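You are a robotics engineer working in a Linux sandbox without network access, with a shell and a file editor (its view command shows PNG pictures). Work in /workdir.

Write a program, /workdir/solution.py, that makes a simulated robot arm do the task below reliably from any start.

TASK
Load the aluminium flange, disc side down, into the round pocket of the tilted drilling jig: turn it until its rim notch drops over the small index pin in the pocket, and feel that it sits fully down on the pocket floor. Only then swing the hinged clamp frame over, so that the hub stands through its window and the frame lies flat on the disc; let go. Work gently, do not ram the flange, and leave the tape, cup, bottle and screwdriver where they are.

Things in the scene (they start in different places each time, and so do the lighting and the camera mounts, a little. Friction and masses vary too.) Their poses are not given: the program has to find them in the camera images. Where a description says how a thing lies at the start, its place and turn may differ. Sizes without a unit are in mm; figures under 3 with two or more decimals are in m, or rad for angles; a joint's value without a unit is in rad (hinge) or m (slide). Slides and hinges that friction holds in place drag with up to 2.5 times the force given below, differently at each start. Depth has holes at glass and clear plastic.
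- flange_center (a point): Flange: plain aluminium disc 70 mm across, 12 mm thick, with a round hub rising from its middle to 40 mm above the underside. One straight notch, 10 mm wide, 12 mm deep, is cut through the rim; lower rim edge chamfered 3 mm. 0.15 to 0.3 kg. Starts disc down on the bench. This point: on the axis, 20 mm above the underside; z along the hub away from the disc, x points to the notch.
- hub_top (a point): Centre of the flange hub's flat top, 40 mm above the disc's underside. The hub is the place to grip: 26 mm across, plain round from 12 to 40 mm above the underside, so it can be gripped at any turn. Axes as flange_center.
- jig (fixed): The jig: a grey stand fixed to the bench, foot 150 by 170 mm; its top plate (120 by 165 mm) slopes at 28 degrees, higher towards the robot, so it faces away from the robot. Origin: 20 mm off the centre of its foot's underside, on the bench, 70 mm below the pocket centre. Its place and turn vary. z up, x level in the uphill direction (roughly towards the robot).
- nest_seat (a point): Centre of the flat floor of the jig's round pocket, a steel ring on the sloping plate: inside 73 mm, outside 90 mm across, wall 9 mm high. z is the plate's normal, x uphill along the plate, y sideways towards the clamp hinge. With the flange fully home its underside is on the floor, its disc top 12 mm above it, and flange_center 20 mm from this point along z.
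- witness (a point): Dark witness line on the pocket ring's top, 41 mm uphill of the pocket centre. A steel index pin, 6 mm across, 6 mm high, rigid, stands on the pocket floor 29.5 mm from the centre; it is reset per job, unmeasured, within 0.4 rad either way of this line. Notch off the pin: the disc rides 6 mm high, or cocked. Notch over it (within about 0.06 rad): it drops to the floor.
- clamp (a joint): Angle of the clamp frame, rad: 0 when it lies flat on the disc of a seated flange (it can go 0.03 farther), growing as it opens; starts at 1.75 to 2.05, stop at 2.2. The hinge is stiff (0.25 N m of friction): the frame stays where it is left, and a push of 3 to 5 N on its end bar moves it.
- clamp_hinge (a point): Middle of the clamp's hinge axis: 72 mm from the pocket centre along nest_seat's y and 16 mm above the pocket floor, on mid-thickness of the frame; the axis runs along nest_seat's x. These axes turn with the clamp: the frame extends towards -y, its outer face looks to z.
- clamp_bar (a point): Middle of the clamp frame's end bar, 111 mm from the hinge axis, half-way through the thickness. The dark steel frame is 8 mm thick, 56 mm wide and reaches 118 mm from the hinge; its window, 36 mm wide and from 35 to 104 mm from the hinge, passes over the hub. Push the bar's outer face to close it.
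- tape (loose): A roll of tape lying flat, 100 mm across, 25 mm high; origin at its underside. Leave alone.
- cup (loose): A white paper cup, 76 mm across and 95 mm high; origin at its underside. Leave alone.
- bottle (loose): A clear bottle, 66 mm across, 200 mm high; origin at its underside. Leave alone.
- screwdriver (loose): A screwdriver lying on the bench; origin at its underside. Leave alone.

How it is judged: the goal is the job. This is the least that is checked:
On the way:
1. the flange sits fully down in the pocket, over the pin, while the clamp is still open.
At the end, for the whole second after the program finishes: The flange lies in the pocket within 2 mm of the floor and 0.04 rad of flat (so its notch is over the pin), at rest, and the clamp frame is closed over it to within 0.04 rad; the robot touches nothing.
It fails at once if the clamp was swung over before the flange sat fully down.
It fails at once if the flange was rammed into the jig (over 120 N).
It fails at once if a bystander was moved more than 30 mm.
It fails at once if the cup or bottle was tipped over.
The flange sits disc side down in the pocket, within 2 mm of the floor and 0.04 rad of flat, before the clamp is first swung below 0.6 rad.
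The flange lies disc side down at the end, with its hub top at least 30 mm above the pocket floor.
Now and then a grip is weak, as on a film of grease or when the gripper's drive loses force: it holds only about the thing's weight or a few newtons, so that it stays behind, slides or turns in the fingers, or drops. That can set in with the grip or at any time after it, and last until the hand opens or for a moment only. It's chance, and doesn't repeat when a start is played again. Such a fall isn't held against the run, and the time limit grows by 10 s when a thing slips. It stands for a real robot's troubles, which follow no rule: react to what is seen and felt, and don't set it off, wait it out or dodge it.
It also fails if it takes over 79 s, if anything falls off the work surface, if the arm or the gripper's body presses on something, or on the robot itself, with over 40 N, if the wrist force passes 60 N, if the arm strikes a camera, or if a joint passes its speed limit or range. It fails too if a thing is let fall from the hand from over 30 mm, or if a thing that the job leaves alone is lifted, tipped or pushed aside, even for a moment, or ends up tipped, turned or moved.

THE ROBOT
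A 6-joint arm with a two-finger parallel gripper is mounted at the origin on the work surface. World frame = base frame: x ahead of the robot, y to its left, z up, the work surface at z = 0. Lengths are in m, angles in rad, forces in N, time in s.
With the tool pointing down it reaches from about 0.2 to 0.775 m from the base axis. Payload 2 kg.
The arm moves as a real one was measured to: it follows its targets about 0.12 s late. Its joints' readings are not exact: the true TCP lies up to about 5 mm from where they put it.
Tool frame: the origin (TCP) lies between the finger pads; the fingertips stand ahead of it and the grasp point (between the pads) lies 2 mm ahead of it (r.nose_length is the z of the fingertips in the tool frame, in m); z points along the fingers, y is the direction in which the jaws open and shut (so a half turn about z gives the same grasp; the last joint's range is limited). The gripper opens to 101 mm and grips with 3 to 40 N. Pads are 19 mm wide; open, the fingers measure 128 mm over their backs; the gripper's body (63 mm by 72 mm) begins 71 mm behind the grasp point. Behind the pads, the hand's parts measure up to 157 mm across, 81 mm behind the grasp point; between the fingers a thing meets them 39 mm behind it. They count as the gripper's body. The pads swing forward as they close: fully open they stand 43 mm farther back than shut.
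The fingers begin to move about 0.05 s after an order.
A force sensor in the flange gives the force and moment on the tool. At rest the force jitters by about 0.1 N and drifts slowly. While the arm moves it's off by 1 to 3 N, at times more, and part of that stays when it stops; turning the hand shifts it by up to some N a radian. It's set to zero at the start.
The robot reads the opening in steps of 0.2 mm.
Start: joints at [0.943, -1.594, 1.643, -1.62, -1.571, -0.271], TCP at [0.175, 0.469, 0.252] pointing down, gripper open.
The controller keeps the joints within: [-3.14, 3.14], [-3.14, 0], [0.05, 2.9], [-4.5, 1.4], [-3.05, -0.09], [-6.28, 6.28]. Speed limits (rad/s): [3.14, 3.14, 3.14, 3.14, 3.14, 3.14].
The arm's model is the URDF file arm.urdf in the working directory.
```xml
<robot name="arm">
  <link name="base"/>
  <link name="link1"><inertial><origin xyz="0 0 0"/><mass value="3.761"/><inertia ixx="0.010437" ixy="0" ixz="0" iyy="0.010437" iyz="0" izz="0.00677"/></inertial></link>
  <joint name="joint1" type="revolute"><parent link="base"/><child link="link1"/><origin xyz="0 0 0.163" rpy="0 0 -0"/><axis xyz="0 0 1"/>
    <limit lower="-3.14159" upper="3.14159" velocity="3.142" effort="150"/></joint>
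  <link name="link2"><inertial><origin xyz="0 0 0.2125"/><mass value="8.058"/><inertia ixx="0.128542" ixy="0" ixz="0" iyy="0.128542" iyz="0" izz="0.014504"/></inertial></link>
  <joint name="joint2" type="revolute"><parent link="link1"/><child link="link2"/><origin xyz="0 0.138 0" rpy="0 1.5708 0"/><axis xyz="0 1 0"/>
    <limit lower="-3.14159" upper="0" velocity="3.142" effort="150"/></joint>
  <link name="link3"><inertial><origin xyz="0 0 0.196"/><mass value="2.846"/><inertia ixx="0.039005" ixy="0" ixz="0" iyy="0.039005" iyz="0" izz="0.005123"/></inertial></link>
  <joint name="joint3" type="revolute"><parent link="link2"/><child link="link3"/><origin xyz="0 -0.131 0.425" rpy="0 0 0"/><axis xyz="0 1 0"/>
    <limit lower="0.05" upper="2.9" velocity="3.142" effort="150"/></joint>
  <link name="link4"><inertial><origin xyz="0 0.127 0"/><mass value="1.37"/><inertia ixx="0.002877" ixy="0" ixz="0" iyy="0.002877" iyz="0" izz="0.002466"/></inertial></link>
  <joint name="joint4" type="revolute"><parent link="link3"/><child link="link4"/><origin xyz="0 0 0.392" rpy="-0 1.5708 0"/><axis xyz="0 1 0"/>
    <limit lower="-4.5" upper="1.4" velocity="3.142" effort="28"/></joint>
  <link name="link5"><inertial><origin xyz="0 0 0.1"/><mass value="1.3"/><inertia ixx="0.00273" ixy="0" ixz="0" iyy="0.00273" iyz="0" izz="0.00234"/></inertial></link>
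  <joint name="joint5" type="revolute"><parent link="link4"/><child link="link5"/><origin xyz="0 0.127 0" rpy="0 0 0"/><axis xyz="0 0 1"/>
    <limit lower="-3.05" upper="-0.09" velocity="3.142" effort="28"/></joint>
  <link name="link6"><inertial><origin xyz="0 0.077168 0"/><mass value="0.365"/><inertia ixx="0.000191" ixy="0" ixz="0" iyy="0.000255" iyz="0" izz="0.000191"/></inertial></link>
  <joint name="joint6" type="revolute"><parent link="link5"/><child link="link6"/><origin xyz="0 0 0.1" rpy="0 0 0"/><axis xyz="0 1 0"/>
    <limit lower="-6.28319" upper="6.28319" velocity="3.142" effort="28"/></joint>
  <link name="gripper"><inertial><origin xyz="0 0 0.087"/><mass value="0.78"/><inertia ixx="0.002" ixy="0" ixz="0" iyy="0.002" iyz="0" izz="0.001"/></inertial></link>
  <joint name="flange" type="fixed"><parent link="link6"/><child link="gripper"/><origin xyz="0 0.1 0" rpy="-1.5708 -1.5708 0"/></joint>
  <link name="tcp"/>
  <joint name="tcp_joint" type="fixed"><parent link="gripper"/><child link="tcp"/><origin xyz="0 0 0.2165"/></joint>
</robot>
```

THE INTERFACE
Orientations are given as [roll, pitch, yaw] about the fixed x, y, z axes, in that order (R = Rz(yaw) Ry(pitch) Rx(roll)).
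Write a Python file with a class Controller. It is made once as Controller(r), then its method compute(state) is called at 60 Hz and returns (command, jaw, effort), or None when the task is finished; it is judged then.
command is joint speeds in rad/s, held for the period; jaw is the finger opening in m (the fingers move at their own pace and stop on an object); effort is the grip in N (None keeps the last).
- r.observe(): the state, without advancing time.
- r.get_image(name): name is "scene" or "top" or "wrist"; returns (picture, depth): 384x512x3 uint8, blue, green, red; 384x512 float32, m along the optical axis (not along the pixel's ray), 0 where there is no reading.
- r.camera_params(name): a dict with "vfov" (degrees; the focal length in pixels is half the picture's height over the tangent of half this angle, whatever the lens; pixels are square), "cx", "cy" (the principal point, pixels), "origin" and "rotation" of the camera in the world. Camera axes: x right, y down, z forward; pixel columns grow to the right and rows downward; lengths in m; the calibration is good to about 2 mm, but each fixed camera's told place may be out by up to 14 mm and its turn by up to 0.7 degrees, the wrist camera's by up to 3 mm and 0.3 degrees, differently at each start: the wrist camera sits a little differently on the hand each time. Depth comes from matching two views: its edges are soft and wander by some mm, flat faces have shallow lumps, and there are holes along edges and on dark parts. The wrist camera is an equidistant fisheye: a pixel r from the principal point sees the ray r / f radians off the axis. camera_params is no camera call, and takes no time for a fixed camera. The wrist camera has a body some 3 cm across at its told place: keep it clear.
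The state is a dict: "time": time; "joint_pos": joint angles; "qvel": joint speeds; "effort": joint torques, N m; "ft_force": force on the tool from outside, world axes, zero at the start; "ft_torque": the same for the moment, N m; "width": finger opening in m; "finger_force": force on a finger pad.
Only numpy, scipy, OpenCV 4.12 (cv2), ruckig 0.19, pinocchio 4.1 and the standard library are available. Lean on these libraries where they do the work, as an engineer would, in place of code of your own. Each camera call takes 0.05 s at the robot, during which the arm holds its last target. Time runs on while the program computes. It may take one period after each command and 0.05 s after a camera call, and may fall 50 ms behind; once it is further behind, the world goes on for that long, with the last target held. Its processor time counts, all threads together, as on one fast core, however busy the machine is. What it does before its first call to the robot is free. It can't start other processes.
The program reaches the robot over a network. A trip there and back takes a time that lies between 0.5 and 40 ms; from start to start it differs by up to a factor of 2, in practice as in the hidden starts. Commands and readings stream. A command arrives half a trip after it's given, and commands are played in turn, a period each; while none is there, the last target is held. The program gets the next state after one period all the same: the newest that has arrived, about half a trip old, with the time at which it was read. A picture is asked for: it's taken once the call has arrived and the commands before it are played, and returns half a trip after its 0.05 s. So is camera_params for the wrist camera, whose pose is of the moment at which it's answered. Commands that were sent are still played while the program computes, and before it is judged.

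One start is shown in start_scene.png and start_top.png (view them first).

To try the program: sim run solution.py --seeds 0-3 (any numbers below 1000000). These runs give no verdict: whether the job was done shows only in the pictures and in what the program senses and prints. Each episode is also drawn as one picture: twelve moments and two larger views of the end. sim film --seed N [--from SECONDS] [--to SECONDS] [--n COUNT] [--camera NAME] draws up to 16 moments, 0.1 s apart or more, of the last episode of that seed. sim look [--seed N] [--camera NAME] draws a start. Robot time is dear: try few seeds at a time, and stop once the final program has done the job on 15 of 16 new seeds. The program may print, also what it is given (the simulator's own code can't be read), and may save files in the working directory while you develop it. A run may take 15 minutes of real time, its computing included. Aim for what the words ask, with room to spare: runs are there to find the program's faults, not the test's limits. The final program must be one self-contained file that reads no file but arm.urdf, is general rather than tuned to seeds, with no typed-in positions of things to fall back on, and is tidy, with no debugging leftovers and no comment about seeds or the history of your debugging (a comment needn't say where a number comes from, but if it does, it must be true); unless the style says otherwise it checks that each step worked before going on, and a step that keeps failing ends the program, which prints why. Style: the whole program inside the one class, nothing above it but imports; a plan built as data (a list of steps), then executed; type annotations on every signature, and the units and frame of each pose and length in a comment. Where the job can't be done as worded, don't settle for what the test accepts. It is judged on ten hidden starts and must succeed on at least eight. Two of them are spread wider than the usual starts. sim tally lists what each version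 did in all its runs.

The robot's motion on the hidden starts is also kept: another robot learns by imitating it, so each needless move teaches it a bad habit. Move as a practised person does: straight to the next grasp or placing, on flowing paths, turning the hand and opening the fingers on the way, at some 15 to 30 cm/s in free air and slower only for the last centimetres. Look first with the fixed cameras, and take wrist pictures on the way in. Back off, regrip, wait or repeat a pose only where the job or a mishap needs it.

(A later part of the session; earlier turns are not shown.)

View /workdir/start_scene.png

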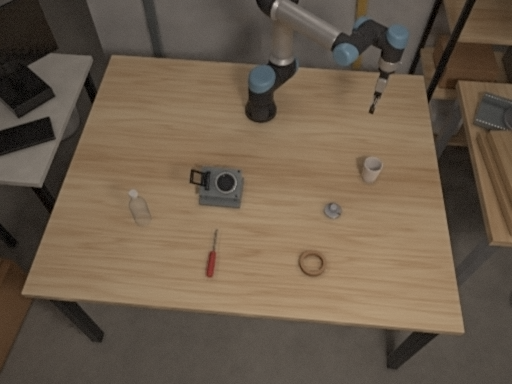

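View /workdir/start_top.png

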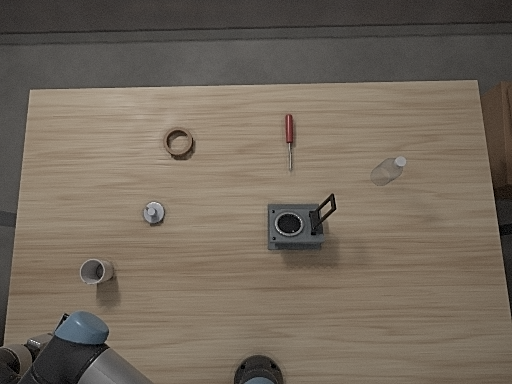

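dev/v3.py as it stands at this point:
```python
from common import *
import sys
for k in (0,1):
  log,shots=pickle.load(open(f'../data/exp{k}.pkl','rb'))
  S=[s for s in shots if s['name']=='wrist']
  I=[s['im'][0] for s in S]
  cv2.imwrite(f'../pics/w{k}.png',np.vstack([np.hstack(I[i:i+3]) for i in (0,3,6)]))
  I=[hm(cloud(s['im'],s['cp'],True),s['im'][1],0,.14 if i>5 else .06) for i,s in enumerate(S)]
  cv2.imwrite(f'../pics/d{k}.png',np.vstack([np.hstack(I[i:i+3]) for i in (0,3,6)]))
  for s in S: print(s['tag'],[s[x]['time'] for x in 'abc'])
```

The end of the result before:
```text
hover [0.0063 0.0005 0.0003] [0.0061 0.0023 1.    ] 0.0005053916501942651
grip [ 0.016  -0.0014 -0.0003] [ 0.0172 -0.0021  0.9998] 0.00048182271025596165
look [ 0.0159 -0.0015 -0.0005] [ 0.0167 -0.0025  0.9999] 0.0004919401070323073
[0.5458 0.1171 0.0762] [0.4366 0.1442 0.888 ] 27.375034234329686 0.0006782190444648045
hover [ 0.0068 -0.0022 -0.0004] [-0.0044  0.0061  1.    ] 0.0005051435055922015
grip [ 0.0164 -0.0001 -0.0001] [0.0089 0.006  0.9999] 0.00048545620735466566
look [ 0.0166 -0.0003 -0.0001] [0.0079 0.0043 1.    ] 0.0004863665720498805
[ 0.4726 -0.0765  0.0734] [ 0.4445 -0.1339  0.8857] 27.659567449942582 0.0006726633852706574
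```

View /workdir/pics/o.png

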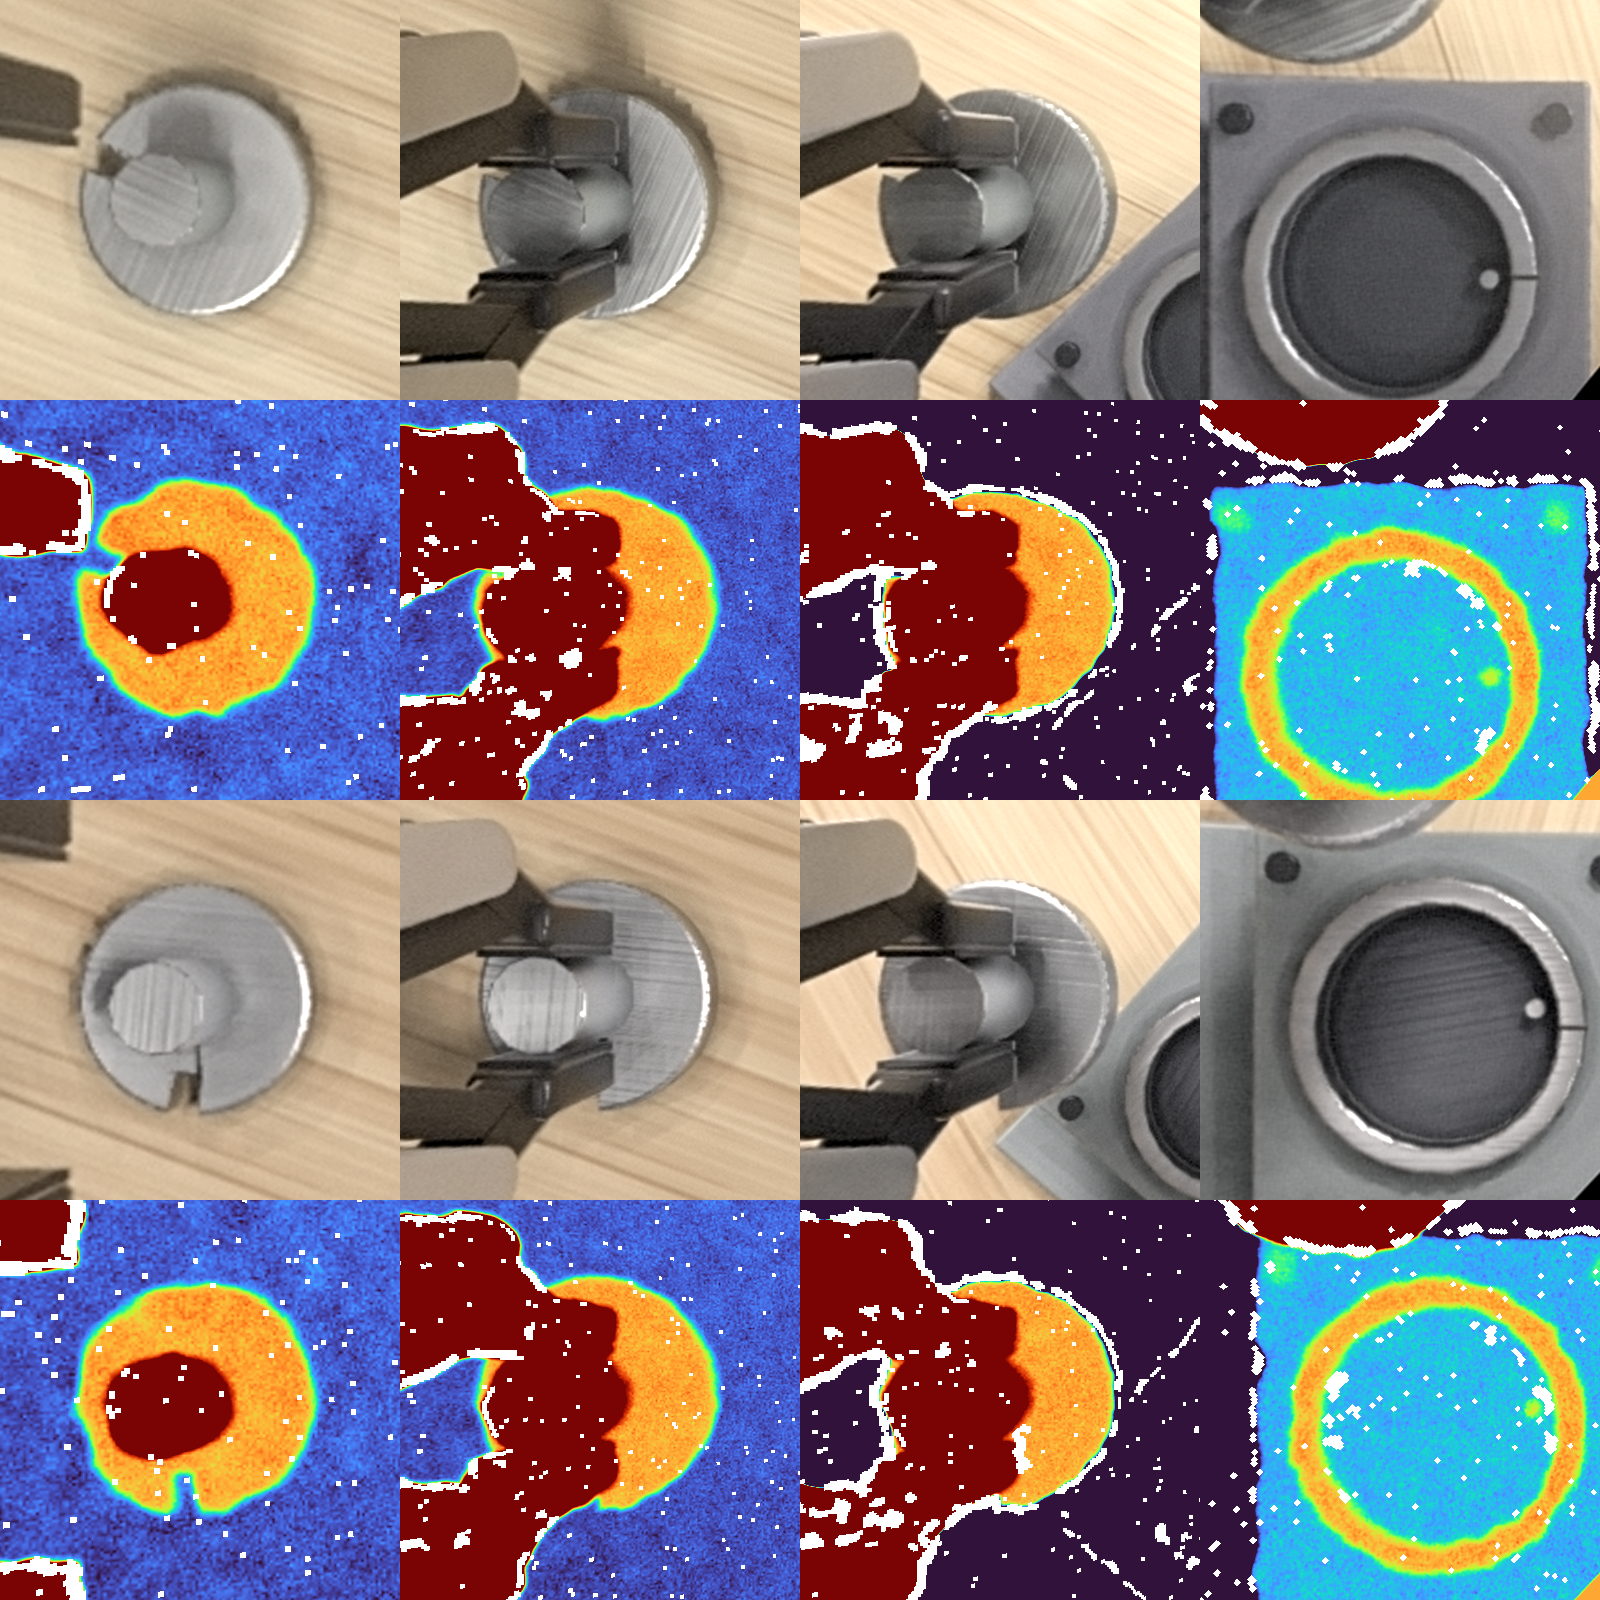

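```bash
cd /workdir; cat > solution.py <<'E'
from __future__ import annotations

from typing import Any, Callable, Generator, NamedTuple

import cv2
import numpy as np
import pinocchio as pin
import ruckig
from numpy import ndarray
from pinocchio import SE3
from scipy import ndimage


class Controller:
    """Seats the flange over the jig's index pin, then closes the clamp on it.

    Units are m, rad, s and N. Frames:
      world   the robot's base, z up, bench at z = 0
      hand    at the TCP, x towards the wrist camera, z from the fingers back to the wrist
      flange  centre of the disc's top face, x towards the notch, z along the hub
      nest    centre of the pocket floor, x uphill, y towards the hinge, z out of the plate
    A "posture" is a hand pose in the world as six numbers: position (m), lean of the hand's z
    about world x and y (rad, a rotation vector) and spin about the hand's z (rad, unwrapped).
    """

    DT = 1 / 60  # s, control period
    LAG = 0.12  # s, of the arm behind its target
    PICTURE_AGE = 0.047  # s, of a picture when its call returns

    DISC_RADIUS, DISC_THICK, CHAMFER = 0.035, 0.012, 0.003  # m
    HUB_RISE = 0.028  # m, hub top along flange z
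    NOTCH_ROOT, NOTCH_HALF = 0.023, 0.005  # m, along flange x and y
    RING_INNER, RING_OUTER, RING_HIGH = 0.0365, 0.045, 0.009  # m, nest frame
    PIN_ORBIT, PIN_RADIUS, PIN_HIGH = 0.0295, 0.003, 0.006  # m, nest frame
    SLOPE = np.radians(28)  # rad, of the jig's plate
    HINGE = np.array([0.0, 0.072, 0.016])  # m, nest frame
    FRAME_REACH, FRAME_HALF = 0.118, 0.004  # m, clamp frame's length and half thickness
    PAD_HALF = 0.0095  # m, along hand x

    GRIP = 40.0  # N
    JAW_OPEN, JAW_EMPTY, JAW_PUSH = 0.050, 0.018, 0.008  # m, finger openings
    GRIP_HEIGHT = 0.021  # m, TCP along flange z
    NOTCH_IN_HAND = -0.3  # rad about hand z: the notch faces the wrist camera
    HOVER = 0.115  # m, TCP along flange z for the picture before the grasp
    CARRY_HEIGHT = 0.145  # m, TCP along world z: the disc clears the cup and the jig
    SPEED, TURN_SPEED = 0.28, 2.0  # m/s and rad/s in free air
    BUMP = 30.0  # N, more than any step means to feel

    class Trouble(Exception):
        """A step's check failed; `resume` names the step to go on from, if not the usual one."""

        def __init__(self, why: str, resume: str | None = None) -> None:
            super().__init__(why)
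            self.resume = resume

    class Step(NamedTuple):
        name: str
        action: Callable[[], Generator]
        then: str | None  # next step when it worked; None ends the job
        otherwise: str  # next step when it did not
        tries: int  # failures after which the program gives up

    class Stroke(NamedTuple):
        start: float  # s, on the motion clock
        timing: ruckig.Trajectory  # progress from 0 to `span`
        span: float
        remainder: Callable[[float], ndarray]  # share done -> change of posture still to come

    class View(NamedTuple):
        picture: ndarray
        depth: ndarray  # m along the optical axis, NaN where unread
        pose: SE3  # camera in the world
        lens: dict[str, Any]
        fisheye: bool

    class Patch(NamedTuple):
        """A view resampled on a grid in the xy plane of a frame; all lengths in m in that frame."""
        x: ndarray
        y: ndarray
        colour: ndarray
        points: ndarray  # the surface seen along each cell's line of sight, NaN where unread

    def __init__(self, r: Any) -> None:
        self.robot = r
        self.model = pin.buildModelFromUrdf("arm.urdf")
        self.data = self.model.createData()
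        self.tcp = self.model.getFrameId("tcp")
        self.flip = SE3(np.diag([1.0, -1.0, -1.0]), np.zeros(3))  # hand in the tool frame

        self.state = r.observe()
        self.target = np.array(self.state["joint_pos"])  # rad, where the commands have sent the joints
        self.lenses = {name: r.camera_params(name) for name in ("top", "scene", "wrist")}
        self.mount = self.hand().actInv(self.told_pose("wrist"))  # wrist camera in the hand frame
        self.goal = np.zeros(6)  # posture in which the running strokes will end
        self.goal = self.posture(self.hand())
        self.strokes: list[Controller.Stroke] = []
        self.clock, self.pace = 0.0, 1.0  # motion clock (s) and its rate
        self.jaw = self.JAW_OPEN
        self.tare = np.zeros(3)  # N, world axes
        self.holding = False

        self.flange = SE3.Identity()  # flange in the world, while it lies
        self.pickup: SE3 | None = None  # flange in the world where it first lay
        self.held = SE3.Identity()  # flange in the hand frame
        self.nest = SE3.Identity()  # nest in the world
        self.pin_angle = 0.0  # rad about nest z, from nest x
        self.clamp = 0.0  # rad, hinge angle

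        self.plan = [
            self.Step("survey", self.survey, "reach", "survey", 3),
            self.Step("reach", self.reach, "grasp", "search", 4),
            self.Step("grasp", self.grasp, "carry", "search", 4),
            self.Step("carry", self.carry, "align", "set down", 4),
            self.Step("align", self.align, "seat", "set down", 4),
            self.Step("seat", self.seat, "release", "search", 3),
            self.Step("release", self.release, "close clamp", "release", 2),
            self.Step("close clamp", self.close_clamp, "withdraw", "close clamp", 3),
            self.Step("withdraw", self.withdraw, None, "close clamp", 3),
            # Only after a mishap.
            self.Step("set down", self.set_down, "reach", "search", 3),
            self.Step("search", self.search, "reach", "search", 3),
        ]
        self.job = self.execute()

    # ------------------------------------------------------------------ running the plan

    def compute(self, state: dict[str, Any]) -> tuple[ndarray, float, float] | None:
        self.state = state
        try:
            next(self.job)
        except StopIteration:
            return None
        return self.joint_speeds(), self.jaw, self.GRIP

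    def execute(self) -> Generator:
        """Runs the plan; each yield is one control period."""
        steps = {step.name: step for step in self.plan}
        failures = dict.fromkeys(steps, 0)
        name = self.plan[0].name
        while name is not None:
            step = steps[name]
            try:
                for _ in step.action():
                    yield
                    self.watch()
                name = step.then
            except self.Trouble as trouble:
                print(f"{self.state['time']:.1f} s, {name}: {trouble}")
                yield from self.halt()
                failures[name] += 1
                if failures[name] >= step.tries:
                    print(f"Giving up: '{name}' failed {step.tries} times, last because {trouble}.")
                    return
                name = trouble.resume or step.otherwise
        print("The flange is seated and the clamp is closed.")

    def watch(self) -> None:
        if self.holding and self.state["width"] < self.JAW_EMPTY:
            self.holding = False
            raise self.Trouble("the flange slipped out of the fingers", "search")
        if np.linalg.norm(self.force()) > self.BUMP:
            raise self.Trouble("the hand bumped into something")

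    # ------------------------------------------------------------------ the steps

    def survey(self) -> Generator:
        """Finds the jig, its clamp and the flange roughly, with the fixed cameras."""
        nest = flange = None
        for camera in ("top", "scene"):
            view = self.level(self.look(camera))
            bench = self.bench_patch(view)
            if flange is None:
                flange = self.spot_flange(view, bench)
            if nest is None and (nest := self.spot_nest(view, bench)) is not None:
                self.clamp = self.clamp_angle(view, nest)
            if nest is not None and flange is not None:
                self.nest, self.flange = nest, flange
                return
            yield
        raise self.Trouble(f"the fixed cameras do not show the {'jig' if nest is None else 'flange'}")

    def reach(self) -> Generator:
        """Flies over the flange, turning the hand to the notch, and measures it on the way in."""
        self.jaw = self.JAW_OPEN
        for _ in range(4):
            hover = self.grip_pose(self.HOVER)
            yield from self.move(hover, early=0.45)
            view = self.look("wrist")
            disc = self.fit_disc(view, self.centre_on_hub(view, self.flange))
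            notch = self.find_notch(view, disc, np.pi)
            # A notch that is not seen may be behind the hub: look from another side.
            self.flange = disc * self.frame(spin=2.0 if notch is None else notch)
            if notch is not None and abs(self.posture(self.grip_pose(0.0))[5] - self.goal[5]) < 0.7:
                return
        raise self.Trouble("the flange's notch is not to be seen")

    def grasp(self) -> Generator:
        """Comes down over the hub and grips it."""
        if self.flange.rotation[2, 2] > np.cos(0.05):
            self.flange = self.frame(*self.flange.translation, spin=self.posture(self.flange)[5])
            self.pickup = self.flange if self.pickup is None else self.pickup
        yield from self.move(self.grip_pose(0.05), early=np.inf)
        yield from self.wait(0.25)
        yield from self.move(self.grip_pose(self.GRIP_HEIGHT), speed=0.08, early=0.05, trail=True)
        self.jaw = 0.0
        yield from self.wait(1.0, until=lambda: self.state["finger_force"] > 0.5 * self.GRIP)
        if not self.JAW_EMPTY < self.state["width"] < 0.030:
            raise self.Trouble(f"the fingers stopped at {self.state['width'] * 1e3:.0f} mm, not on the hub")
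        self.held = self.frame(z=-self.GRIP_HEIGHT, spin=self.NOTCH_IN_HAND)
        self.holding = True

    def carry(self) -> Generator:
        """Lifts the flange towards the jig; one picture shows the pocket, the pin and the held disc."""
        here = self.pose(self.goal)
        rise = max(self.CARRY_HEIGHT - self.goal[2], 0.04)
        yield from self.move(here * self.frame(z=rise), early=0.5)
        yield from self.move(self.over_nest(0.045, side=-0.085), early=0.4)
        view, hand = self.look("wrist"), self.hand_at_picture
        self.nest = self.fit_ring(view, self.fit_plate(view, self.nest), 0.03)
        self.pin_angle = self.find_pin(view, self.nest)
        yield
        self.measure_held(view, hand)

    def align(self) -> Generator:
        """Brings the notch over the pin, and corrects the aim from a picture just above the ring."""
        yield from self.move(self.over_nest(0.022), speed=0.18, early=0.15)
        view, hand = self.look("wrist"), self.hand_at_picture
        self.tare = np.array(self.state["ft_force"])
        self.nest = self.fit_ring(view, self.nest, 0.006)
        yield
        self.measure_held(view, hand)
        yield from self.move(self.over_nest(self.RING_HIGH + 0.002), speed=0.04, early=0.12)

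    def seat(self) -> Generator:
        """Lowers the flange by feel; if it rides on the pin, turns it until it drops."""
        for _ in range(2):
            yield from self.press(self.nest, 7.0, self.felt_height() + 0.010)
            view = self.look("wrist")
            disc = self.fit_disc(view, self.hand_at_picture * self.held, enclosed=True)
            seen = self.nest.actInv(disc)  # flange in the nest frame
            gap = seen.act(np.array([self.PIN_ORBIT / 2, 0.0, -self.DISC_THICK]))[2]
            if gap < 0.002 and self.felt_height() < 0.0025 and seen.rotation[2, 2] > np.cos(0.05):
                return
            print(f"The flange rides {gap * 1e3:.1f} mm high: turning it to find the pin.")
            yield from self.turn_onto_pin()
        raise self.Trouble("the flange does not go down to the pocket floor")

    def release(self) -> Generator:
        yield from self.let_go()

    def close_clamp(self) -> Generator:
        """Hops over the open frame and pushes its end bar round the hinge, down onto the disc."""
        start = self.clamp + 0.25
        behind = self.push_pose(start)
        here = self.nest.actInv(self.pose(self.goal)).translation  # m, nest frame
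        end = self.nest.actInv(behind).translation
        top = self.HINGE[2] + self.FRAME_REACH * np.sin(min(self.clamp + 0.1, np.pi / 2))
        top += self.robot.nose_length + 0.02  # m, TCP along nest z when the tips clear the frame
        up = SE3(np.eye(3), self.nest.rotation[:, 2] * max(top - here[2], 0.0))
        yield from self.move(up * self.pose(self.goal), early=0.5)
        self.jaw = self.JAW_PUSH
        yield from self.move(behind * self.frame(z=max(top, here[2]) - end[2]), early=0.35)
        yield from self.move(behind, speed=0.2, early=0.15)
        self.tare = np.array(self.state["ft_force"])
        yield from self.sweep(start, 0.06)
        yield from self.press(self.nest, 15.0, 0.015, touch=14.0, give=False)
        short = self.push_pose(0.0).actInv(self.hand()).translation[2]
        self.clamp = max(short / self.FRAME_REACH, 0.0)
        if short > 0.005:
            raise self.Trouble(f"the clamp stopped {short * 1e3:.0f} mm short")

    def withdraw(self) -> Generator:
        """Lifts the hand off and sees that the frame stayed down."""
        yield from self.move(self.pose(self.goal) * self.frame(z=0.06), speed=0.2)
        self.clamp = self.clamp_angle(self.look("wrist"), self.nest)
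        if self.clamp > 0.035:
            raise self.Trouble(f"the clamp stands {self.clamp:.2f} rad open")

    def set_down(self) -> Generator:
        """Puts a badly held flange back where it lay, to grip it afresh."""
        if self.pickup is None:
            raise self.Trouble("no free place is known to set the flange down")
        yield from self.rise()
        self.flange = self.frame(*self.pickup.translation, spin=self.goal[5] + self.NOTCH_IN_HAND)
        yield from self.move(self.grip_pose(self.CARRY_HEIGHT - self.DISC_THICK), early=0.3)
        yield from self.move(self.grip_pose(self.GRIP_HEIGHT + 0.03), speed=0.2)
        self.tare = np.array(self.state["ft_force"])
        yield from self.press(self.flange, 7.0, 0.04, speed=0.015, give=False)
        yield from self.let_go()

    def search(self) -> Generator:
        """Looks for a lost flange on the bench; if it is not there, it is in the jig."""
        yield from self.let_go()
        yield from self.rise()
        for camera in ("wrist", "top", "scene"):
            view = self.look(camera)
            view = view if view.fisheye else self.level(view)
            flange = self.spot_flange(view, self.bench_patch(view))
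            if flange is not None:
                self.flange = flange
                return
            yield
        self.flange = self.nest * self.frame(z=self.DISC_THICK + self.PIN_HIGH / 2, spin=self.pin_angle)

    # ------------------------------------------------------------------ parts of steps

    def grip_pose(self, height: float) -> SE3:
        """Hand in the world, lined up on the lying flange with the TCP `height` (m) along its z."""
        return self.flange * self.frame(z=height, spin=-self.NOTCH_IN_HAND)

    def over_nest(self, height: float, side: float = 0.0) -> SE3:
        """Hand in the world when the held disc's underside is at (0, side, height) m in the nest frame."""
        return self.nest * self.frame(0.0, side, height + self.DISC_THICK, self.pin_angle) * self.held.inverse()

    def push_pose(self, angle: float) -> SE3:
        """Hand in the world with the fingertips' leading edge on the end bar at hinge `angle` (rad)."""
        bar = self.HINGE + pin.rpy.rotate("x", -angle) @ np.array([0.0, -0.111, self.FRAME_HALF])  # m, nest frame
        return self.nest * self.frame(*(bar + [0.0, self.PAD_HALF, self.robot.nose_length]), spin=np.pi / 2)

    def felt_height(self) -> float:
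        """Height (m, nest z) of the held disc's underside, going by the arm's joints."""
        return self.nest.actInv(self.hand() * self.held).translation[2] - self.DISC_THICK

    def measure_held(self, view: View, hand: SE3) -> None:
        """Updates the flange's pose in the hand from a view taken with the hand at `hand` (world)."""
        disc = self.fit_disc(view, hand * self.held)
        notch = self.find_notch(view, disc, 0.8)
        if notch is None:
            raise self.Trouble("the notch has turned out of sight")
        held = hand.actInv(disc * self.frame(spin=notch))
        lean = np.arccos(min(held.rotation[2, 2], 1.0))
        if lean > 0.15 or held.translation[2] < -self.GRIP_HEIGHT - 0.010:
            raise self.Trouble("the flange has slid or swung in the fingers")
        if lean < 0.04:  # The pads square the hub better than the camera can tell.
            held = self.frame(*held.translation, spin=self.posture(held)[5])
        self.held = held

    def turn_onto_pin(self) -> Generator:
        """Turns the riding flange to and fro under a light load until the load falls away."""
        normal, spin = self.nest.rotation[:, 2], self.goal[5]
        for turn in (0.15, -0.15, 0.35, -0.35, 0.0):
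            while abs(left := spin + turn - self.goal[5]) > 1e-6:
                load = self.force() @ normal
                if load < 1.5:
                    before = self.felt_height()
                    yield from self.press(self.nest, 5.0, before + 0.010)
                    if before - self.felt_height() > 0.0015:
                        return
                self.goal[5] += np.clip(left, -0.25 * self.DT, 0.25 * self.DT)
                self.comply(normal, 5.0, give=True)
                yield

    def let_go(self) -> Generator:
        self.holding, self.jaw = False, self.JAW_OPEN
        yield from self.wait(1.5, until=lambda: self.state["width"] > 0.036)
        if self.state["width"] < 0.036:
            raise self.Trouble("the fingers do not open")

    def rise(self) -> Generator:
        """Backs the hand out along its own axis, to above everything but the bottle."""
        lift = max(self.CARRY_HEIGHT + 0.045 - self.goal[2], 0.02)
        yield from self.move(self.pose(self.goal) * self.frame(z=lift))

    # ------------------------------------------------------------------ motion and force

    @staticmethod
    def frame(x: float = 0.0, y: float = 0.0, z: float = 0.0, spin: float = 0.0) -> SE3:
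        """A shift (m) and a turn about z (rad)."""
        return SE3(pin.rpy.rotate("z", spin), np.array([x, y, z]))

    @staticmethod
    def pose(posture: ndarray) -> SE3:
        lean = pin.exp3(np.array([posture[3], posture[4], 0.0]))
        return SE3(lean @ pin.rpy.rotate("z", posture[5]), posture[:3].copy())

    def posture(self, pose: SE3) -> ndarray:
        """The posture of `pose`, with the spin nearest the present one that the last joint can reach."""
        lean = pin.Quaternion.FromTwoVectors(np.array([0.0, 0.0, 1.0]), pose.rotation[:, 2].copy()).matrix()
        upright = lean.T @ pose.rotation
        spins = np.arctan2(upright[1, 0], upright[0, 0]) + 2 * np.pi * np.array([-1, 0, 1])
        bearing = np.arctan2(pose.translation[1], pose.translation[0]) - 0.25  # rad, about the first joint's angle
        spins = spins[np.abs(bearing - spins) < 5.9]
        return np.r_[pose.translation, pin.log3(lean)[:2], spins[np.argmin(np.abs(spins - self.goal[5]))]]

    def hand(self, joints: ndarray | None = None) -> SE3:
        """Hand in the world at `joints` (rad), by default as last read."""
        pin.framesForwardKinematics(self.model, self.data, self.state["joint_pos"] if joints is None else joints)
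        return self.data.oMf[self.tcp] * self.flip

    def force(self) -> ndarray:
        """Force on the hand since the last tare, N in world axes."""
        return self.state["ft_force"] - self.tare

    def commanded(self) -> ndarray:
        """The present target posture: the strokes overlap, so one flows into the next."""
        self.strokes = [s for s in self.strokes if self.clock < s.start + s.timing.duration]
        return self.goal - sum(s.remainder(s.timing.at_time(self.clock - s.start)[0][0] / s.span) for s in self.strokes)

    def joint_speeds(self) -> ndarray:
        self.clock += self.pace * self.DT
        wanted, joints = self.pose(self.commanded()), self.target.copy()
        for _ in range(2):
            error = pin.log6((self.hand(joints) * self.flip).actInv(wanted * self.flip)).vector
            jacobian = pin.computeFrameJacobian(self.model, self.data, joints, self.tcp)
            joints += np.linalg.solve(jacobian.T @ jacobian + 1e-5 * np.eye(6), jacobian.T @ error)
        joints = np.clip(joints, self.model.lowerPositionLimit + 0.03, self.model.upperPositionLimit - 0.03)
        speeds = (joints - self.target) / self.DT
        speeds /= max(1.0, np.max(np.abs(speeds) / (0.85 * self.model.velocityLimit)))
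        self.target += speeds * self.DT
        return speeds

    def stroke(self, change: ndarray, remainder: Callable[[float], ndarray], span: float,
               early: float) -> Generator:
        """Adds a jerk-limited stroke that would last `span` s at full speed; returns `early` s before its end."""
        span = max(span, 1e-3)
        limits, timing = ruckig.InputParameter(1), ruckig.Trajectory(1)
        limits.target_position = [span]
        limits.max_velocity, limits.max_acceleration, limits.max_jerk = [1.0], [3.0], [15.0]
        ruckig.Ruckig(1).calculate(limits, timing)
        self.strokes.append(self.Stroke(self.clock, timing, span, remainder))
        self.goal = self.goal + change
        end = self.clock + timing.duration
        while self.clock < end - early:
            yield

    def move(self, hand: SE3, speed: float = SPEED, early: float = 0.0, trail: bool = False) -> Generator:
        """A straight stroke to `hand` (world) at `speed` (m/s)."""
        change = self.posture(hand) - self.goal
        span = max(np.linalg.norm(change[:3]) / speed, np.linalg.norm(change[3:]) / self.TURN_SPEED)
        yield from self.stroke(change, lambda done: (1 - done) * change, span, early)

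    def sweep(self, start: float, stop: float) -> Generator:
        """A stroke along the end bar's arc between two hinge angles (rad)."""
        def remainder(done: float) -> ndarray:
            now = self.push_pose(start + done * (stop - start))
            return np.r_[self.push_pose(stop).translation - now.translation, 0.0, 0.0, 0.0]

        yield from self.stroke(remainder(0.0), remainder, (start - stop) * self.FRAME_REACH / 0.16, 0.1)

    def wait(self, seconds: float, until: Callable[[], bool] = lambda: False) -> Generator:
        for _ in range(round(seconds / self.DT)):
            if until():
                return
            yield

    def halt(self) -> Generator:
        """Brakes and drops the running strokes; backs off if the hand presses on something."""
        push = self.force()
        if np.linalg.norm(push) > 0.7 * self.BUMP:
            self.strokes, self.goal = [], self.posture(self.hand())
            self.goal[:3] += 0.004 * push / np.linalg.norm(push)
            yield from self.wait(0.4)
        elif self.strokes:
            for self.pace in np.linspace(1.0, 0.0, 15):
                yield
            self.goal, self.strokes, self.pace = self.commanded(), [], 1.0

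    def comply(self, normal: ndarray, load: float | None, give: bool) -> None:
        """One period of force control: holds `load` (N) along `normal` (world); may give way sideways."""
        along = self.force() @ normal
        across = self.force() - along * normal
        drive = np.zeros(3) if load is None else (along - load) * normal  # N, world axes
        if give:
            drive += 2.0 * across * max(0.0, 1 - 2.0 / max(np.linalg.norm(across), 1e-6))
        self.goal[:3] += 2e-4 * drive * self.DT

    def press(self, surface: SE3, load: float, reach: float, speed: float = 0.010, touch: float = 4.0,
              give: bool = True) -> Generator:
        """Moves against `surface`'s z by at most `reach` (m), until the hand rests on it with `load` (N)."""
        normal, origin = surface.rotation[:, 2], self.hand().translation
        resting, advance = 0.0, 0.0  # s in contact; m by which the target leads the arm
        while resting < 0.25:
            if (origin - self.hand().translation) @ normal > reach:
                raise self.Trouble("nothing was felt where contact was due")
            if self.force() @ normal < (touch if resting == 0.0 else touch / 2):
                resting, advance = 0.0, min(advance + speed * self.DT, speed * self.LAG)
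                self.goal[:3] -= speed * self.DT * normal
                self.comply(normal, None, give)
            else:
                self.goal[:3] += 0.8 * advance * normal
                resting, advance = resting + self.DT, 0.0
                self.comply(normal, load, give)
            yield

    # ------------------------------------------------------------------ cameras

    def told_pose(self, camera: str) -> SE3:
        lens = self.lenses[camera]
        return SE3(pin.rpy.rpyToMatrix(np.array(lens["rotation"])), np.array(lens["origin"]))

    def look(self, camera: str) -> View:
        """Takes a picture; the wrist camera's pose is interpolated to the moment of exposure."""
        before = self.robot.observe()
        picture, depth = self.robot.get_image(camera)
        after = self.robot.observe()
        share = np.clip(1 - self.PICTURE_AGE / max(after["time"] - before["time"], 1e-3), 0.0, 1.0)
        self.hand_at_picture = self.hand((1 - share) * before["joint_pos"] + share * after["joint_pos"])
        pose = self.hand_at_picture * self.mount if camera == "wrist" else self.told_pose(camera)
        return self.View(picture, np.where(depth > 0, depth, np.nan).astype(np.float32), pose,
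                         self.lenses[camera], camera == "wrist")

    def patch(self, view: View, frame: SE3, half: float | tuple[float, float], cell: float) -> Patch:
        """Resamples `view` within `half` (m) of the origin of `frame` (world), in cells of `cell` m."""
        x, y = np.meshgrid(*(np.arange(-n, n + 1, dtype=np.float32) * cell
                             for n in np.round(np.broadcast_to(half, 2) / cell)))
        seen = view.pose.actInv(frame).homogeneous.astype(np.float32)
        right, down, ahead = (row[0] * x + row[1] * y + row[3] for row in seen[:3])
        ahead = np.maximum(ahead, 1e-3)
        scale = np.float32(view.depth.shape[0] / 2 / np.tan(np.radians(view.lens["vfov"]) / 2))
        if view.fisheye:
            off_axis = np.maximum(np.hypot(right, down), 1e-9)
            scale = scale * np.arctan2(off_axis, ahead) / off_axis
        else:
            scale = scale / ahead
        u, v = right * scale + np.float32(view.lens["cx"]), down * scale + np.float32(view.lens["cy"])
        colour = cv2.remap(view.picture, u, v, cv2.INTER_LINEAR).astype(np.float32)
        share = cv2.remap(view.depth, u, v, cv2.INTER_NEAREST, borderValue=np.nan) / ahead
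        eye = frame.actInv(view.pose.translation).astype(np.float32)
        points = np.dstack([eye[0] + (x - eye[0]) * share, eye[1] + (y - eye[1]) * share, eye[2] * (1 - share)])
        return self.Patch(x, y, colour, points)

    @staticmethod
    def fit_plane(points: ndarray, tolerances: tuple[float, ...]) -> tuple[SE3, int]:
        """The points' frame, shifted along z and leaned onto their main plane, and how many lie on it."""
        plane = np.array([0.0, 0.0, np.median(points[:, 2]) if len(points) else 0.0])
        design = np.c_[points[:, :2], np.ones(len(points))]
        for tolerance in tolerances:
            near = np.abs(design @ plane - points[:, 2]) < tolerance
            if near.sum() < 30:
                return SE3.Identity(), 0
            plane = np.linalg.lstsq(design[near], points[near, 2], rcond=None)[0]
        lean = pin.Quaternion.FromTwoVectors(np.array([0.0, 0.0, 1.0]), np.array([-plane[0], -plane[1], 1.0]))
        return SE3(lean.matrix(), np.array([0.0, 0.0, plane[2]])), int(near.sum())

    def uphill(self, frame: SE3) -> SE3:
        """`frame` (world) turned about its z until its x points up the slope."""
        return frame * self.frame(spin=np.arctan2(frame.rotation[2, 1], frame.rotation[2, 0]))

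    @staticmethod
    def match(patch: Patch, image: ndarray, template: ndarray, within: float) -> tuple[float, float, float]:
        """Shift (x, y in m, up to `within`) at which `template` fits `image` best, and the mean product there."""
        cell = patch.x[0, 1] - patch.x[0, 0]
        n = round(within / cell)
        core = template[n:-n, n:-n].astype(np.float32)
        score = cv2.matchTemplate(image.astype(np.float32), core / np.abs(core).sum(), cv2.TM_CCORR)
        _, best, _, (column, row) = cv2.minMaxLoc(score)
        return float((column - n) * cell), float((row - n) * cell), best

    @staticmethod
    def warmth(colour: ndarray) -> ndarray:
        """Red over blue: high on wood, near zero on metal, and little changed by shadow."""
        return (colour[..., 2] - colour[..., 0]) / (colour[..., 2] + colour[..., 0] + 10.0)

    # ------------------------------------------------------------------ rough looks over the bench

    def bench_frame(self) -> SE3:
        """World frame of the middle of the arm's reach, at the height of a lying disc's top."""
        return self.frame(0.48, 0.0, self.DISC_THICK)

    def bench_patch(self, view: View, cell: float = 0.003) -> Patch:
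        return self.patch(view, self.bench_frame(), (0.36, 0.63), cell)

    def level(self, view: View) -> View:
        """Corrects a fixed camera's told pose so that the bench it sees lies at z = 0."""
        points = self.bench_patch(view, 0.01).points.reshape(-1, 3)
        plane, _ = self.fit_plane(points[np.abs(points[:, 2]) < 0.06], (0.02, 0.01, 0.008))
        bench = self.bench_frame() * plane
        origin = np.r_[view.pose.translation[:2], bench.actInv(view.pose.translation)[2]]
        return view._replace(pose=SE3(bench.rotation.T @ view.pose.rotation, origin))

    def spot_flange(self, view: View, bench: Patch) -> SE3 | None:
        """The flange in the world, as a low, grey, round thing on the bench, with a guess at its notch."""
        height = bench.points[..., 2] + self.DISC_THICK  # m, world z
        read = np.isfinite(height)
        height = np.nan_to_num(height)
        warmth = self.warmth(bench.colour)
        wood = max(np.median(warmth[read & (np.abs(height) < 0.012)]), 0.05)
        grey = np.clip(1 - warmth / wood, 0, 1) * read * (height < 0.055)
        radius = np.hypot(*np.mgrid[-18:19, -18:19]) * (bench.x[0, 1] - bench.x[0, 0])
        inside, around = radius < 0.032, (radius > 0.042) & (radius < 0.054)
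        inside, around = inside / inside.sum(), around / around.sum()
        mean_height = cv2.filter2D(height, -1, inside)
        score = cv2.filter2D(grey.astype(np.float32), -1, inside - around)
        score *= (mean_height > 0.008) & (mean_height < 0.035)
        score *= cv2.filter2D((height > 0.055).astype(np.float32), -1, inside) < 0.1
        _, best, _, (column, row) = cv2.minMaxLoc(score)
        if best < 0.45:
            return None
        disc = self.bench_frame() * self.frame(bench.x[row, column], bench.y[row, column])

        near = self.patch(view, disc, 0.055, 0.001)
        radius = np.hypot(near.x, near.y)
        rim = np.sign(self.DISC_RADIUS - radius) * (np.abs(radius - self.DISC_RADIUS) < 0.006)
        disc = disc * self.frame(*self.match(near, -self.warmth(near.colour), rim, 0.01)[:2])
        near = self.patch(view, disc, 0.036, 0.001)
        notchy = 4 * self.warmth(near.colour) - np.log(near.colour.mean(axis=2) + 10.0)
        angles = np.arange(-np.pi, np.pi, 0.05)
        profile = self.along_notch(near, notchy, angles, np.linspace(0.025, 0.031, 4), np.linspace(-0.002, 0.002, 3))
        profile = profile.mean(axis=(1, 2))
        contrast = profile - np.maximum(np.roll(profile, 7), np.roll(profile, -7))
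        return disc * self.frame(spin=angles[np.argmax(ndimage.uniform_filter1d(contrast, 3, mode="wrap"))])

    def spot_nest(self, view: View, bench: Patch) -> SE3 | None:
        """The nest in the world, as a dark disc on a plate of the jig's slope."""
        height = bench.points[..., 2] + self.DISC_THICK  # m, world z
        labels, _ = ndimage.label((height > 0.035) & (height < 0.11))
        sizes = np.bincount(labels.ravel())[1:]
        for label in np.argsort(-sizes)[:3] + 1:
            points = bench.points[labels == label].astype(float)
            middle = np.median(points, axis=0)
            plane, count = self.fit_plane(points - middle, (0.04, 0.015, 0.008, 0.006, 0.006))
            if count < 900 or abs(np.arccos(plane.rotation[2, 2]) - self.SLOPE) > 0.15:
                continue
            plate = self.uphill(self.bench_frame() * self.frame(*middle) * plane)
            plate.rotation = pin.rpy.rpyToMatrix(0.0, -self.SLOPE, pin.rpy.matrixToRpy(plate.rotation)[2])
            near = self.patch(view, plate * self.frame(z=self.RING_HIGH), 0.095, 0.0015)
            radius = np.hypot(near.x, near.y)
            floor, ring = radius < self.RING_INNER, (radius > self.RING_INNER) & (radius < self.RING_OUTER)
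            shade = np.log(near.colour.mean(axis=2) + 10.0)
            x, y, _ = self.match(near, shade, ring / ring.sum() - floor / floor.sum(), 0.045)
            return plate * self.frame(x, y)
        return None

    def clamp_angle(self, view: View, nest: SE3) -> float:
        """Hinge angle (rad) of the clamp frame, from the points on the outer half of its rails."""
        near = self.patch(view, nest * self.frame(0.0, 0.07, 0.06), (0.12, 0.16), 0.0015)
        points = near.points[np.isfinite(near.points[..., 2])] + [0.0, 0.07, 0.06] - self.HINGE
        radius, angle = np.hypot(points[:, 1], points[:, 2]), np.arctan2(points[:, 2], -points[:, 1])
        rails = (np.abs(points[:, 0]) < 0.028) & (radius > 0.06) & (radius < self.FRAME_REACH) & (angle < 2.3)
        flat = rails & (np.abs(points[:, 0]) > 0.020) & (angle > -0.01)
        raised = rails & (angle > 0.5)
        rails = raised if not view.fisheye and raised.sum() > 30 else flat
        if rails.sum() < 30:
            raise self.Trouble("the clamp frame is not to be seen")
        facing = np.sign(nest.actInv(view.pose.translation) - self.HINGE) 
        eye = nest.actInv(view.pose.translation) - self.HINGE
        side = np.sign(np.arctan2(eye[2], -eye[1]) - np.median(angle[rails]))
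        return float(np.median(angle[rails] - side * self.FRAME_HALF / radius[rails]))

    # ------------------------------------------------------------------ close looks with the wrist camera

    def centre_on_hub(self, view: View, guess: SE3) -> SE3:
        """`guess` (flange in the world) shifted to lie under the hub top that is seen near it."""
        points = self.patch(view, guess * self.frame(z=self.HUB_RISE), 0.06, 0.001).points
        level = np.abs(points[..., 2]) < 0.014
        cells = ndimage.distance_transform_edt(ndimage.binary_closing(level, iterations=2))
        labels, count = ndimage.label(cells > 7)
        if count == 0:
            raise self.Trouble("no hub stands where the flange should be")
        hubs = [points[(labels == label) & level] for label in range(1, count + 1)]
        hub = min(hubs, key=lambda top: np.linalg.norm(top.mean(axis=0)))
        return guess * self.frame(*np.median(hub, axis=0))

    def fit_disc(self, view: View, guess: SE3, enclosed: bool = False) -> SE3:
        """The disc's top face in the world, near `guess`, whose turn it keeps; `enclosed`: only its plane."""
        disc = guess
        for tolerances, within in (((0.008, 0.004, 0.002), 0.012), ((0.002, 0.001, 0.001), 0.004)):
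            points = self.patch(view, disc, 0.04, 0.001).points
            radius = np.hypot(points[..., 0], points[..., 1])
            face = (radius > 0.018) & (radius < 0.031) & (points[..., 2] > -0.025) & (points[..., 2] < 0.01)
            face &= ndimage.maximum_filter(np.nan_to_num(points[..., 2]), 7) < 0.012
            plane, count = self.fit_plane(points[face].astype(float), tolerances)
            if count < 150:
                raise self.Trouble("the flange's disc is not where it should be")
            disc = disc * plane
            if enclosed:
                continue
            near = self.patch(view, disc, 0.046 + within, 0.0005)
            height = near.points[..., 2]
            solid = np.where(height > 0.004, 0.0, np.nan_to_num(np.clip(height / 0.003 + 2, -1, 1), nan=-1.0))
            eye = disc.actInv(view.pose.translation)
            wall = eye[:2] / eye[2] * 0.006  # m, flange frame: the rim shows beyond the top face on the camera's side
            radius = np.minimum(np.hypot(near.x, near.y), np.hypot(near.x - wall[0], near.y - wall[1]))
            outline = np.sign(self.DISC_RADIUS - radius) * (np.abs(radius - self.DISC_RADIUS) < 0.004)
            x, y, fit = self.match(near, solid, outline, within)
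            disc = disc * self.frame(x, y)
        if not enclosed and fit < 0.2:
            raise self.Trouble("what is seen is not the flange's disc")
        return disc

    @staticmethod
    def along_notch(patch: Patch, image: ndarray, angles: ndarray, out: ndarray, across: ndarray) -> ndarray:
        """`image` at the points (out, across), m in the flange frame, for each trial angle (rad) of the notch."""
        spots = np.exp(1j * angles)[:, None, None] * (out[:, None] + 1j * across)
        cell = patch.x[0, 1] - patch.x[0, 0]
        return ndimage.map_coordinates(image, [(spots.imag - patch.y[0, 0]) / cell, (spots.real - patch.x[0, 0]) / cell],
                                       order=1, mode="nearest")

    def find_notch(self, view: View, disc: SE3, within: float) -> float | None:
        """The notch's angle (rad, up to `within`) about the z of `disc` (world): a gap in depth, sharpened in colour."""
        near = self.patch(view, disc, 0.038, 0.0004)
        height = near.points[..., 2]
        gap = np.nan_to_num(np.clip(-height / 0.004, 0, 1), nan=1.0)
        angles = np.arange(-within, within, 0.02)
        out = np.linspace(0.026, 0.032, 7)
        slot = self.along_notch(near, gap, angles, out, np.linspace(-0.004, 0.004, 9)).mean(axis=(1, 2))
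        sides = self.along_notch(near, gap, angles, out, np.array([-0.010, -0.008, 0.008, 0.010])).mean(axis=(1, 2))
        if np.max(slot - sides) < 0.3:
            return None
        angles = angles[np.argmax(slot - sides)] + np.arange(-0.08, 0.081, 0.005)
        out, across = np.linspace(0.0245, 0.0335, 10), np.array([-1, -1, 1, 1]) * self.NOTCH_HALF + np.array([-1, 1, -1, 1]) * 0.0006
        shade = np.log(near.colour + 10.0)
        samples = np.stack([self.along_notch(near, shade[..., c], angles, out, across).mean(axis=1) for c in range(3)], -1)
        edges = np.sqrt(np.linalg.norm(samples[:, ::2] - samples[:, 1::2], axis=2)).sum(axis=1)
        return float(angles[np.argmax(ndimage.gaussian_filter1d(edges, 1.5))])

    def fit_plate(self, view: View, guess: SE3) -> SE3:
        """`guess` (nest in the world) laid onto the plate that is seen around it."""
        points = self.patch(view, guess, 0.07, 0.0015).points.reshape(-1, 3).astype(float)
        plane, count = self.fit_plane(points[np.abs(points[:, 2]) < 0.025], (0.008, 0.004, 0.002, 0.0015))
        if count < 1000:
            raise self.Trouble("the jig's plate is not where it should be")
        return self.uphill(guess * plane)

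    def fit_ring(self, view: View, guess: SE3, within: float) -> SE3:
        """`guess` (nest in the world) shifted by up to `within` (m) onto the pocket's ring."""
        middle, half = (self.RING_OUTER + self.RING_INNER) / 2, (self.RING_OUTER - self.RING_INNER) / 2
        top = guess * self.frame(z=self.RING_HIGH)
        near = self.patch(view, top, 0.052 + within, 0.001)
        height = near.points[..., 2]
        solid = np.where(height > 0.004, 0.0, np.nan_to_num(np.clip(height / 0.003 + 1.5, -1, 1)))
        off = np.abs(np.hypot(near.x, near.y) - middle)
        x, y, fit = self.match(near, solid, np.sign(half - off) * (off < 2 * half), within)
        if fit < 0.2:
            raise self.Trouble("the pocket's ring is not where it should be")
        crest = (np.abs(np.hypot(near.x - x, near.y - y) - middle) < 0.0015) & (np.abs(height) < 0.004)
        top = top * self.frame(x, y, np.median(height[crest]))

        near = self.patch(view, top, 0.050, 0.0003)
        shade = np.log(near.colour.mean(axis=2) + 10.0)
        radius = np.hypot(near.x, near.y)
        slope = np.gradient(cv2.GaussianBlur(shade, (0, 0), 1.5))
        outward = (slope[1] * near.x + slope[0] * near.y) / (radius + 1e-6)
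        clear = ndimage.maximum_filter(np.nan_to_num(near.points[..., 2]), 15) < 0.004
        edge = np.sqrt(np.clip(outward * np.sign(middle - radius), 0, None)) * clear
        x, y, _ = self.match(near, edge, np.exp(-((np.abs(radius - middle) - half) / 0.0005) ** 2), 0.0021)
        return top * self.frame(x, y, -self.RING_HIGH)

    def find_pin(self, view: View, nest: SE3) -> float:
        """The pin's angle (rad) about the z of `nest` (world): a small raised spot, bright on the dark floor."""
        near = self.patch(view, nest * self.frame(self.PIN_ORBIT, 0.0, self.PIN_HIGH), (0.016, 0.026), 0.0002)
        radius = np.hypot(*np.mgrid[-25:26, -25:26]) * 0.0002
        head, around = radius < self.PIN_RADIUS, (radius > self.PIN_RADIUS) & (radius < 0.0045)
        spot = head / head.sum() - around / around.sum()
        score = cv2.filter2D(np.log(near.colour.mean(axis=2) + 10.0), -1, spot)
        raised = cv2.filter2D(np.nan_to_num(near.points[..., 2], nan=-self.PIN_HIGH / 2), -1, head / head.sum())
        x = near.x + self.PIN_ORBIT
        score *= (np.abs(np.hypot(x, near.y) - self.PIN_ORBIT) < 0.0015) & (raised > -0.7 * self.PIN_HIGH)
        _, best, _, (column, row) = cv2.minMaxLoc(score)
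        if best < 0.1:
            print("The pin does not show: starting at the witness line, to find it by feel.")
            return 0.0
        return float(np.arctan2(near.y[row, column], x[row, column]))
E
cat > dev/off.py <<'E'
import sys,os,pickle,numpy as np,cv2,time
os.chdir('/workdir');sys.path.insert(0,'/workdir')
from solution import Controller as C
import pinocchio as pin
np.set_printoptions(precision=4,suppress=True,linewidth=170)
d0=pickle.load(open('data/probe0.pkl','rb'))
class R:
    nose_length=.017
    def observe(s): return d0['state']
    def camera_params(s,n): return d0[n][1]
c=C(R())
def mkview(im,cp,fish):
    return C.View(im[0],np.where(im[1]>0,im[1],np.nan).astype('f4'),pin.SE3(pin.rpy.rpyToMatrix(np.array(cp['rotation'])),np.array(cp['origin'])),cp,fish)
def P(T): 
    p=c.posture(T); return np.r_[p[:3]*1e3,p[3:5],(p[5]+np.pi)%(2*np.pi)-np.pi].round(3)
E
cat > dev/t1.py <<'E'
from off import *
for k in (0,1):
  log,shots=pickle.load(open(f'data/exp{k}.pkl','rb'));S={s['tag']:s for s in shots};V={t:mkview(s['im'],s['cp'],s['name']=='wrist') for t,s in S.items()}
  for n in('scene','top'):
    t=time.process_time();v=c.level(V[n]);b=c.bench_patch(v);f=c.spot_flange(v,b);ne=c.spot_nest(v,b);print(n,P(f),P(ne),c.clamp_angle(v,ne),time.process_time()-t)
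  for n in('hover','low'):
    t=time.process_time();d=c.fit_disc(V[n],c.centre_on_hub(V[n],f));a=c.find_notch(V[n],d,np.pi);print(n,P(d*c.frame(spin=a or 0)),a,time.process_time()-t)
  for n in('grip','look','look2','above'):
    h=c.hand(S[n]['c']['joint_pos']);t=time.process_time();d=c.fit_disc(V[n],h*c.frame(z=-.021));print(n,P(h.actInv(d)),time.process_time()-t)
    if n!='grip':
      t=time.process_time();N=c.fit_ring(V[n],c.fit_plate(V[n],ne),.03);print('    nest',P(N),c.find_pin(V[n],N),time.process_time()-t)
E
cd dev; python3 t1.py
```

```text
Traceback (most recent call last):
  File "/workdir/dev/t1.py", line 5, in <module>
    t=time.process_time();v=c.level(V[n]);b=c.bench_patch(v);f=c.spot_flange(v,b);ne=c.spot_nest(v,b);print(n,P(f),P(ne),c.clamp_angle(v,ne),time.process_time()-t)
                                                                                                                         ~~~~~~~~~~~~~^^^^^^
  File "/workdir/solution.py", line 634, in clamp_angle
    raise self.Trouble("the clamp frame is not to be seen")
solution.Controller.Trouble: the clamp frame is not to be seen
```

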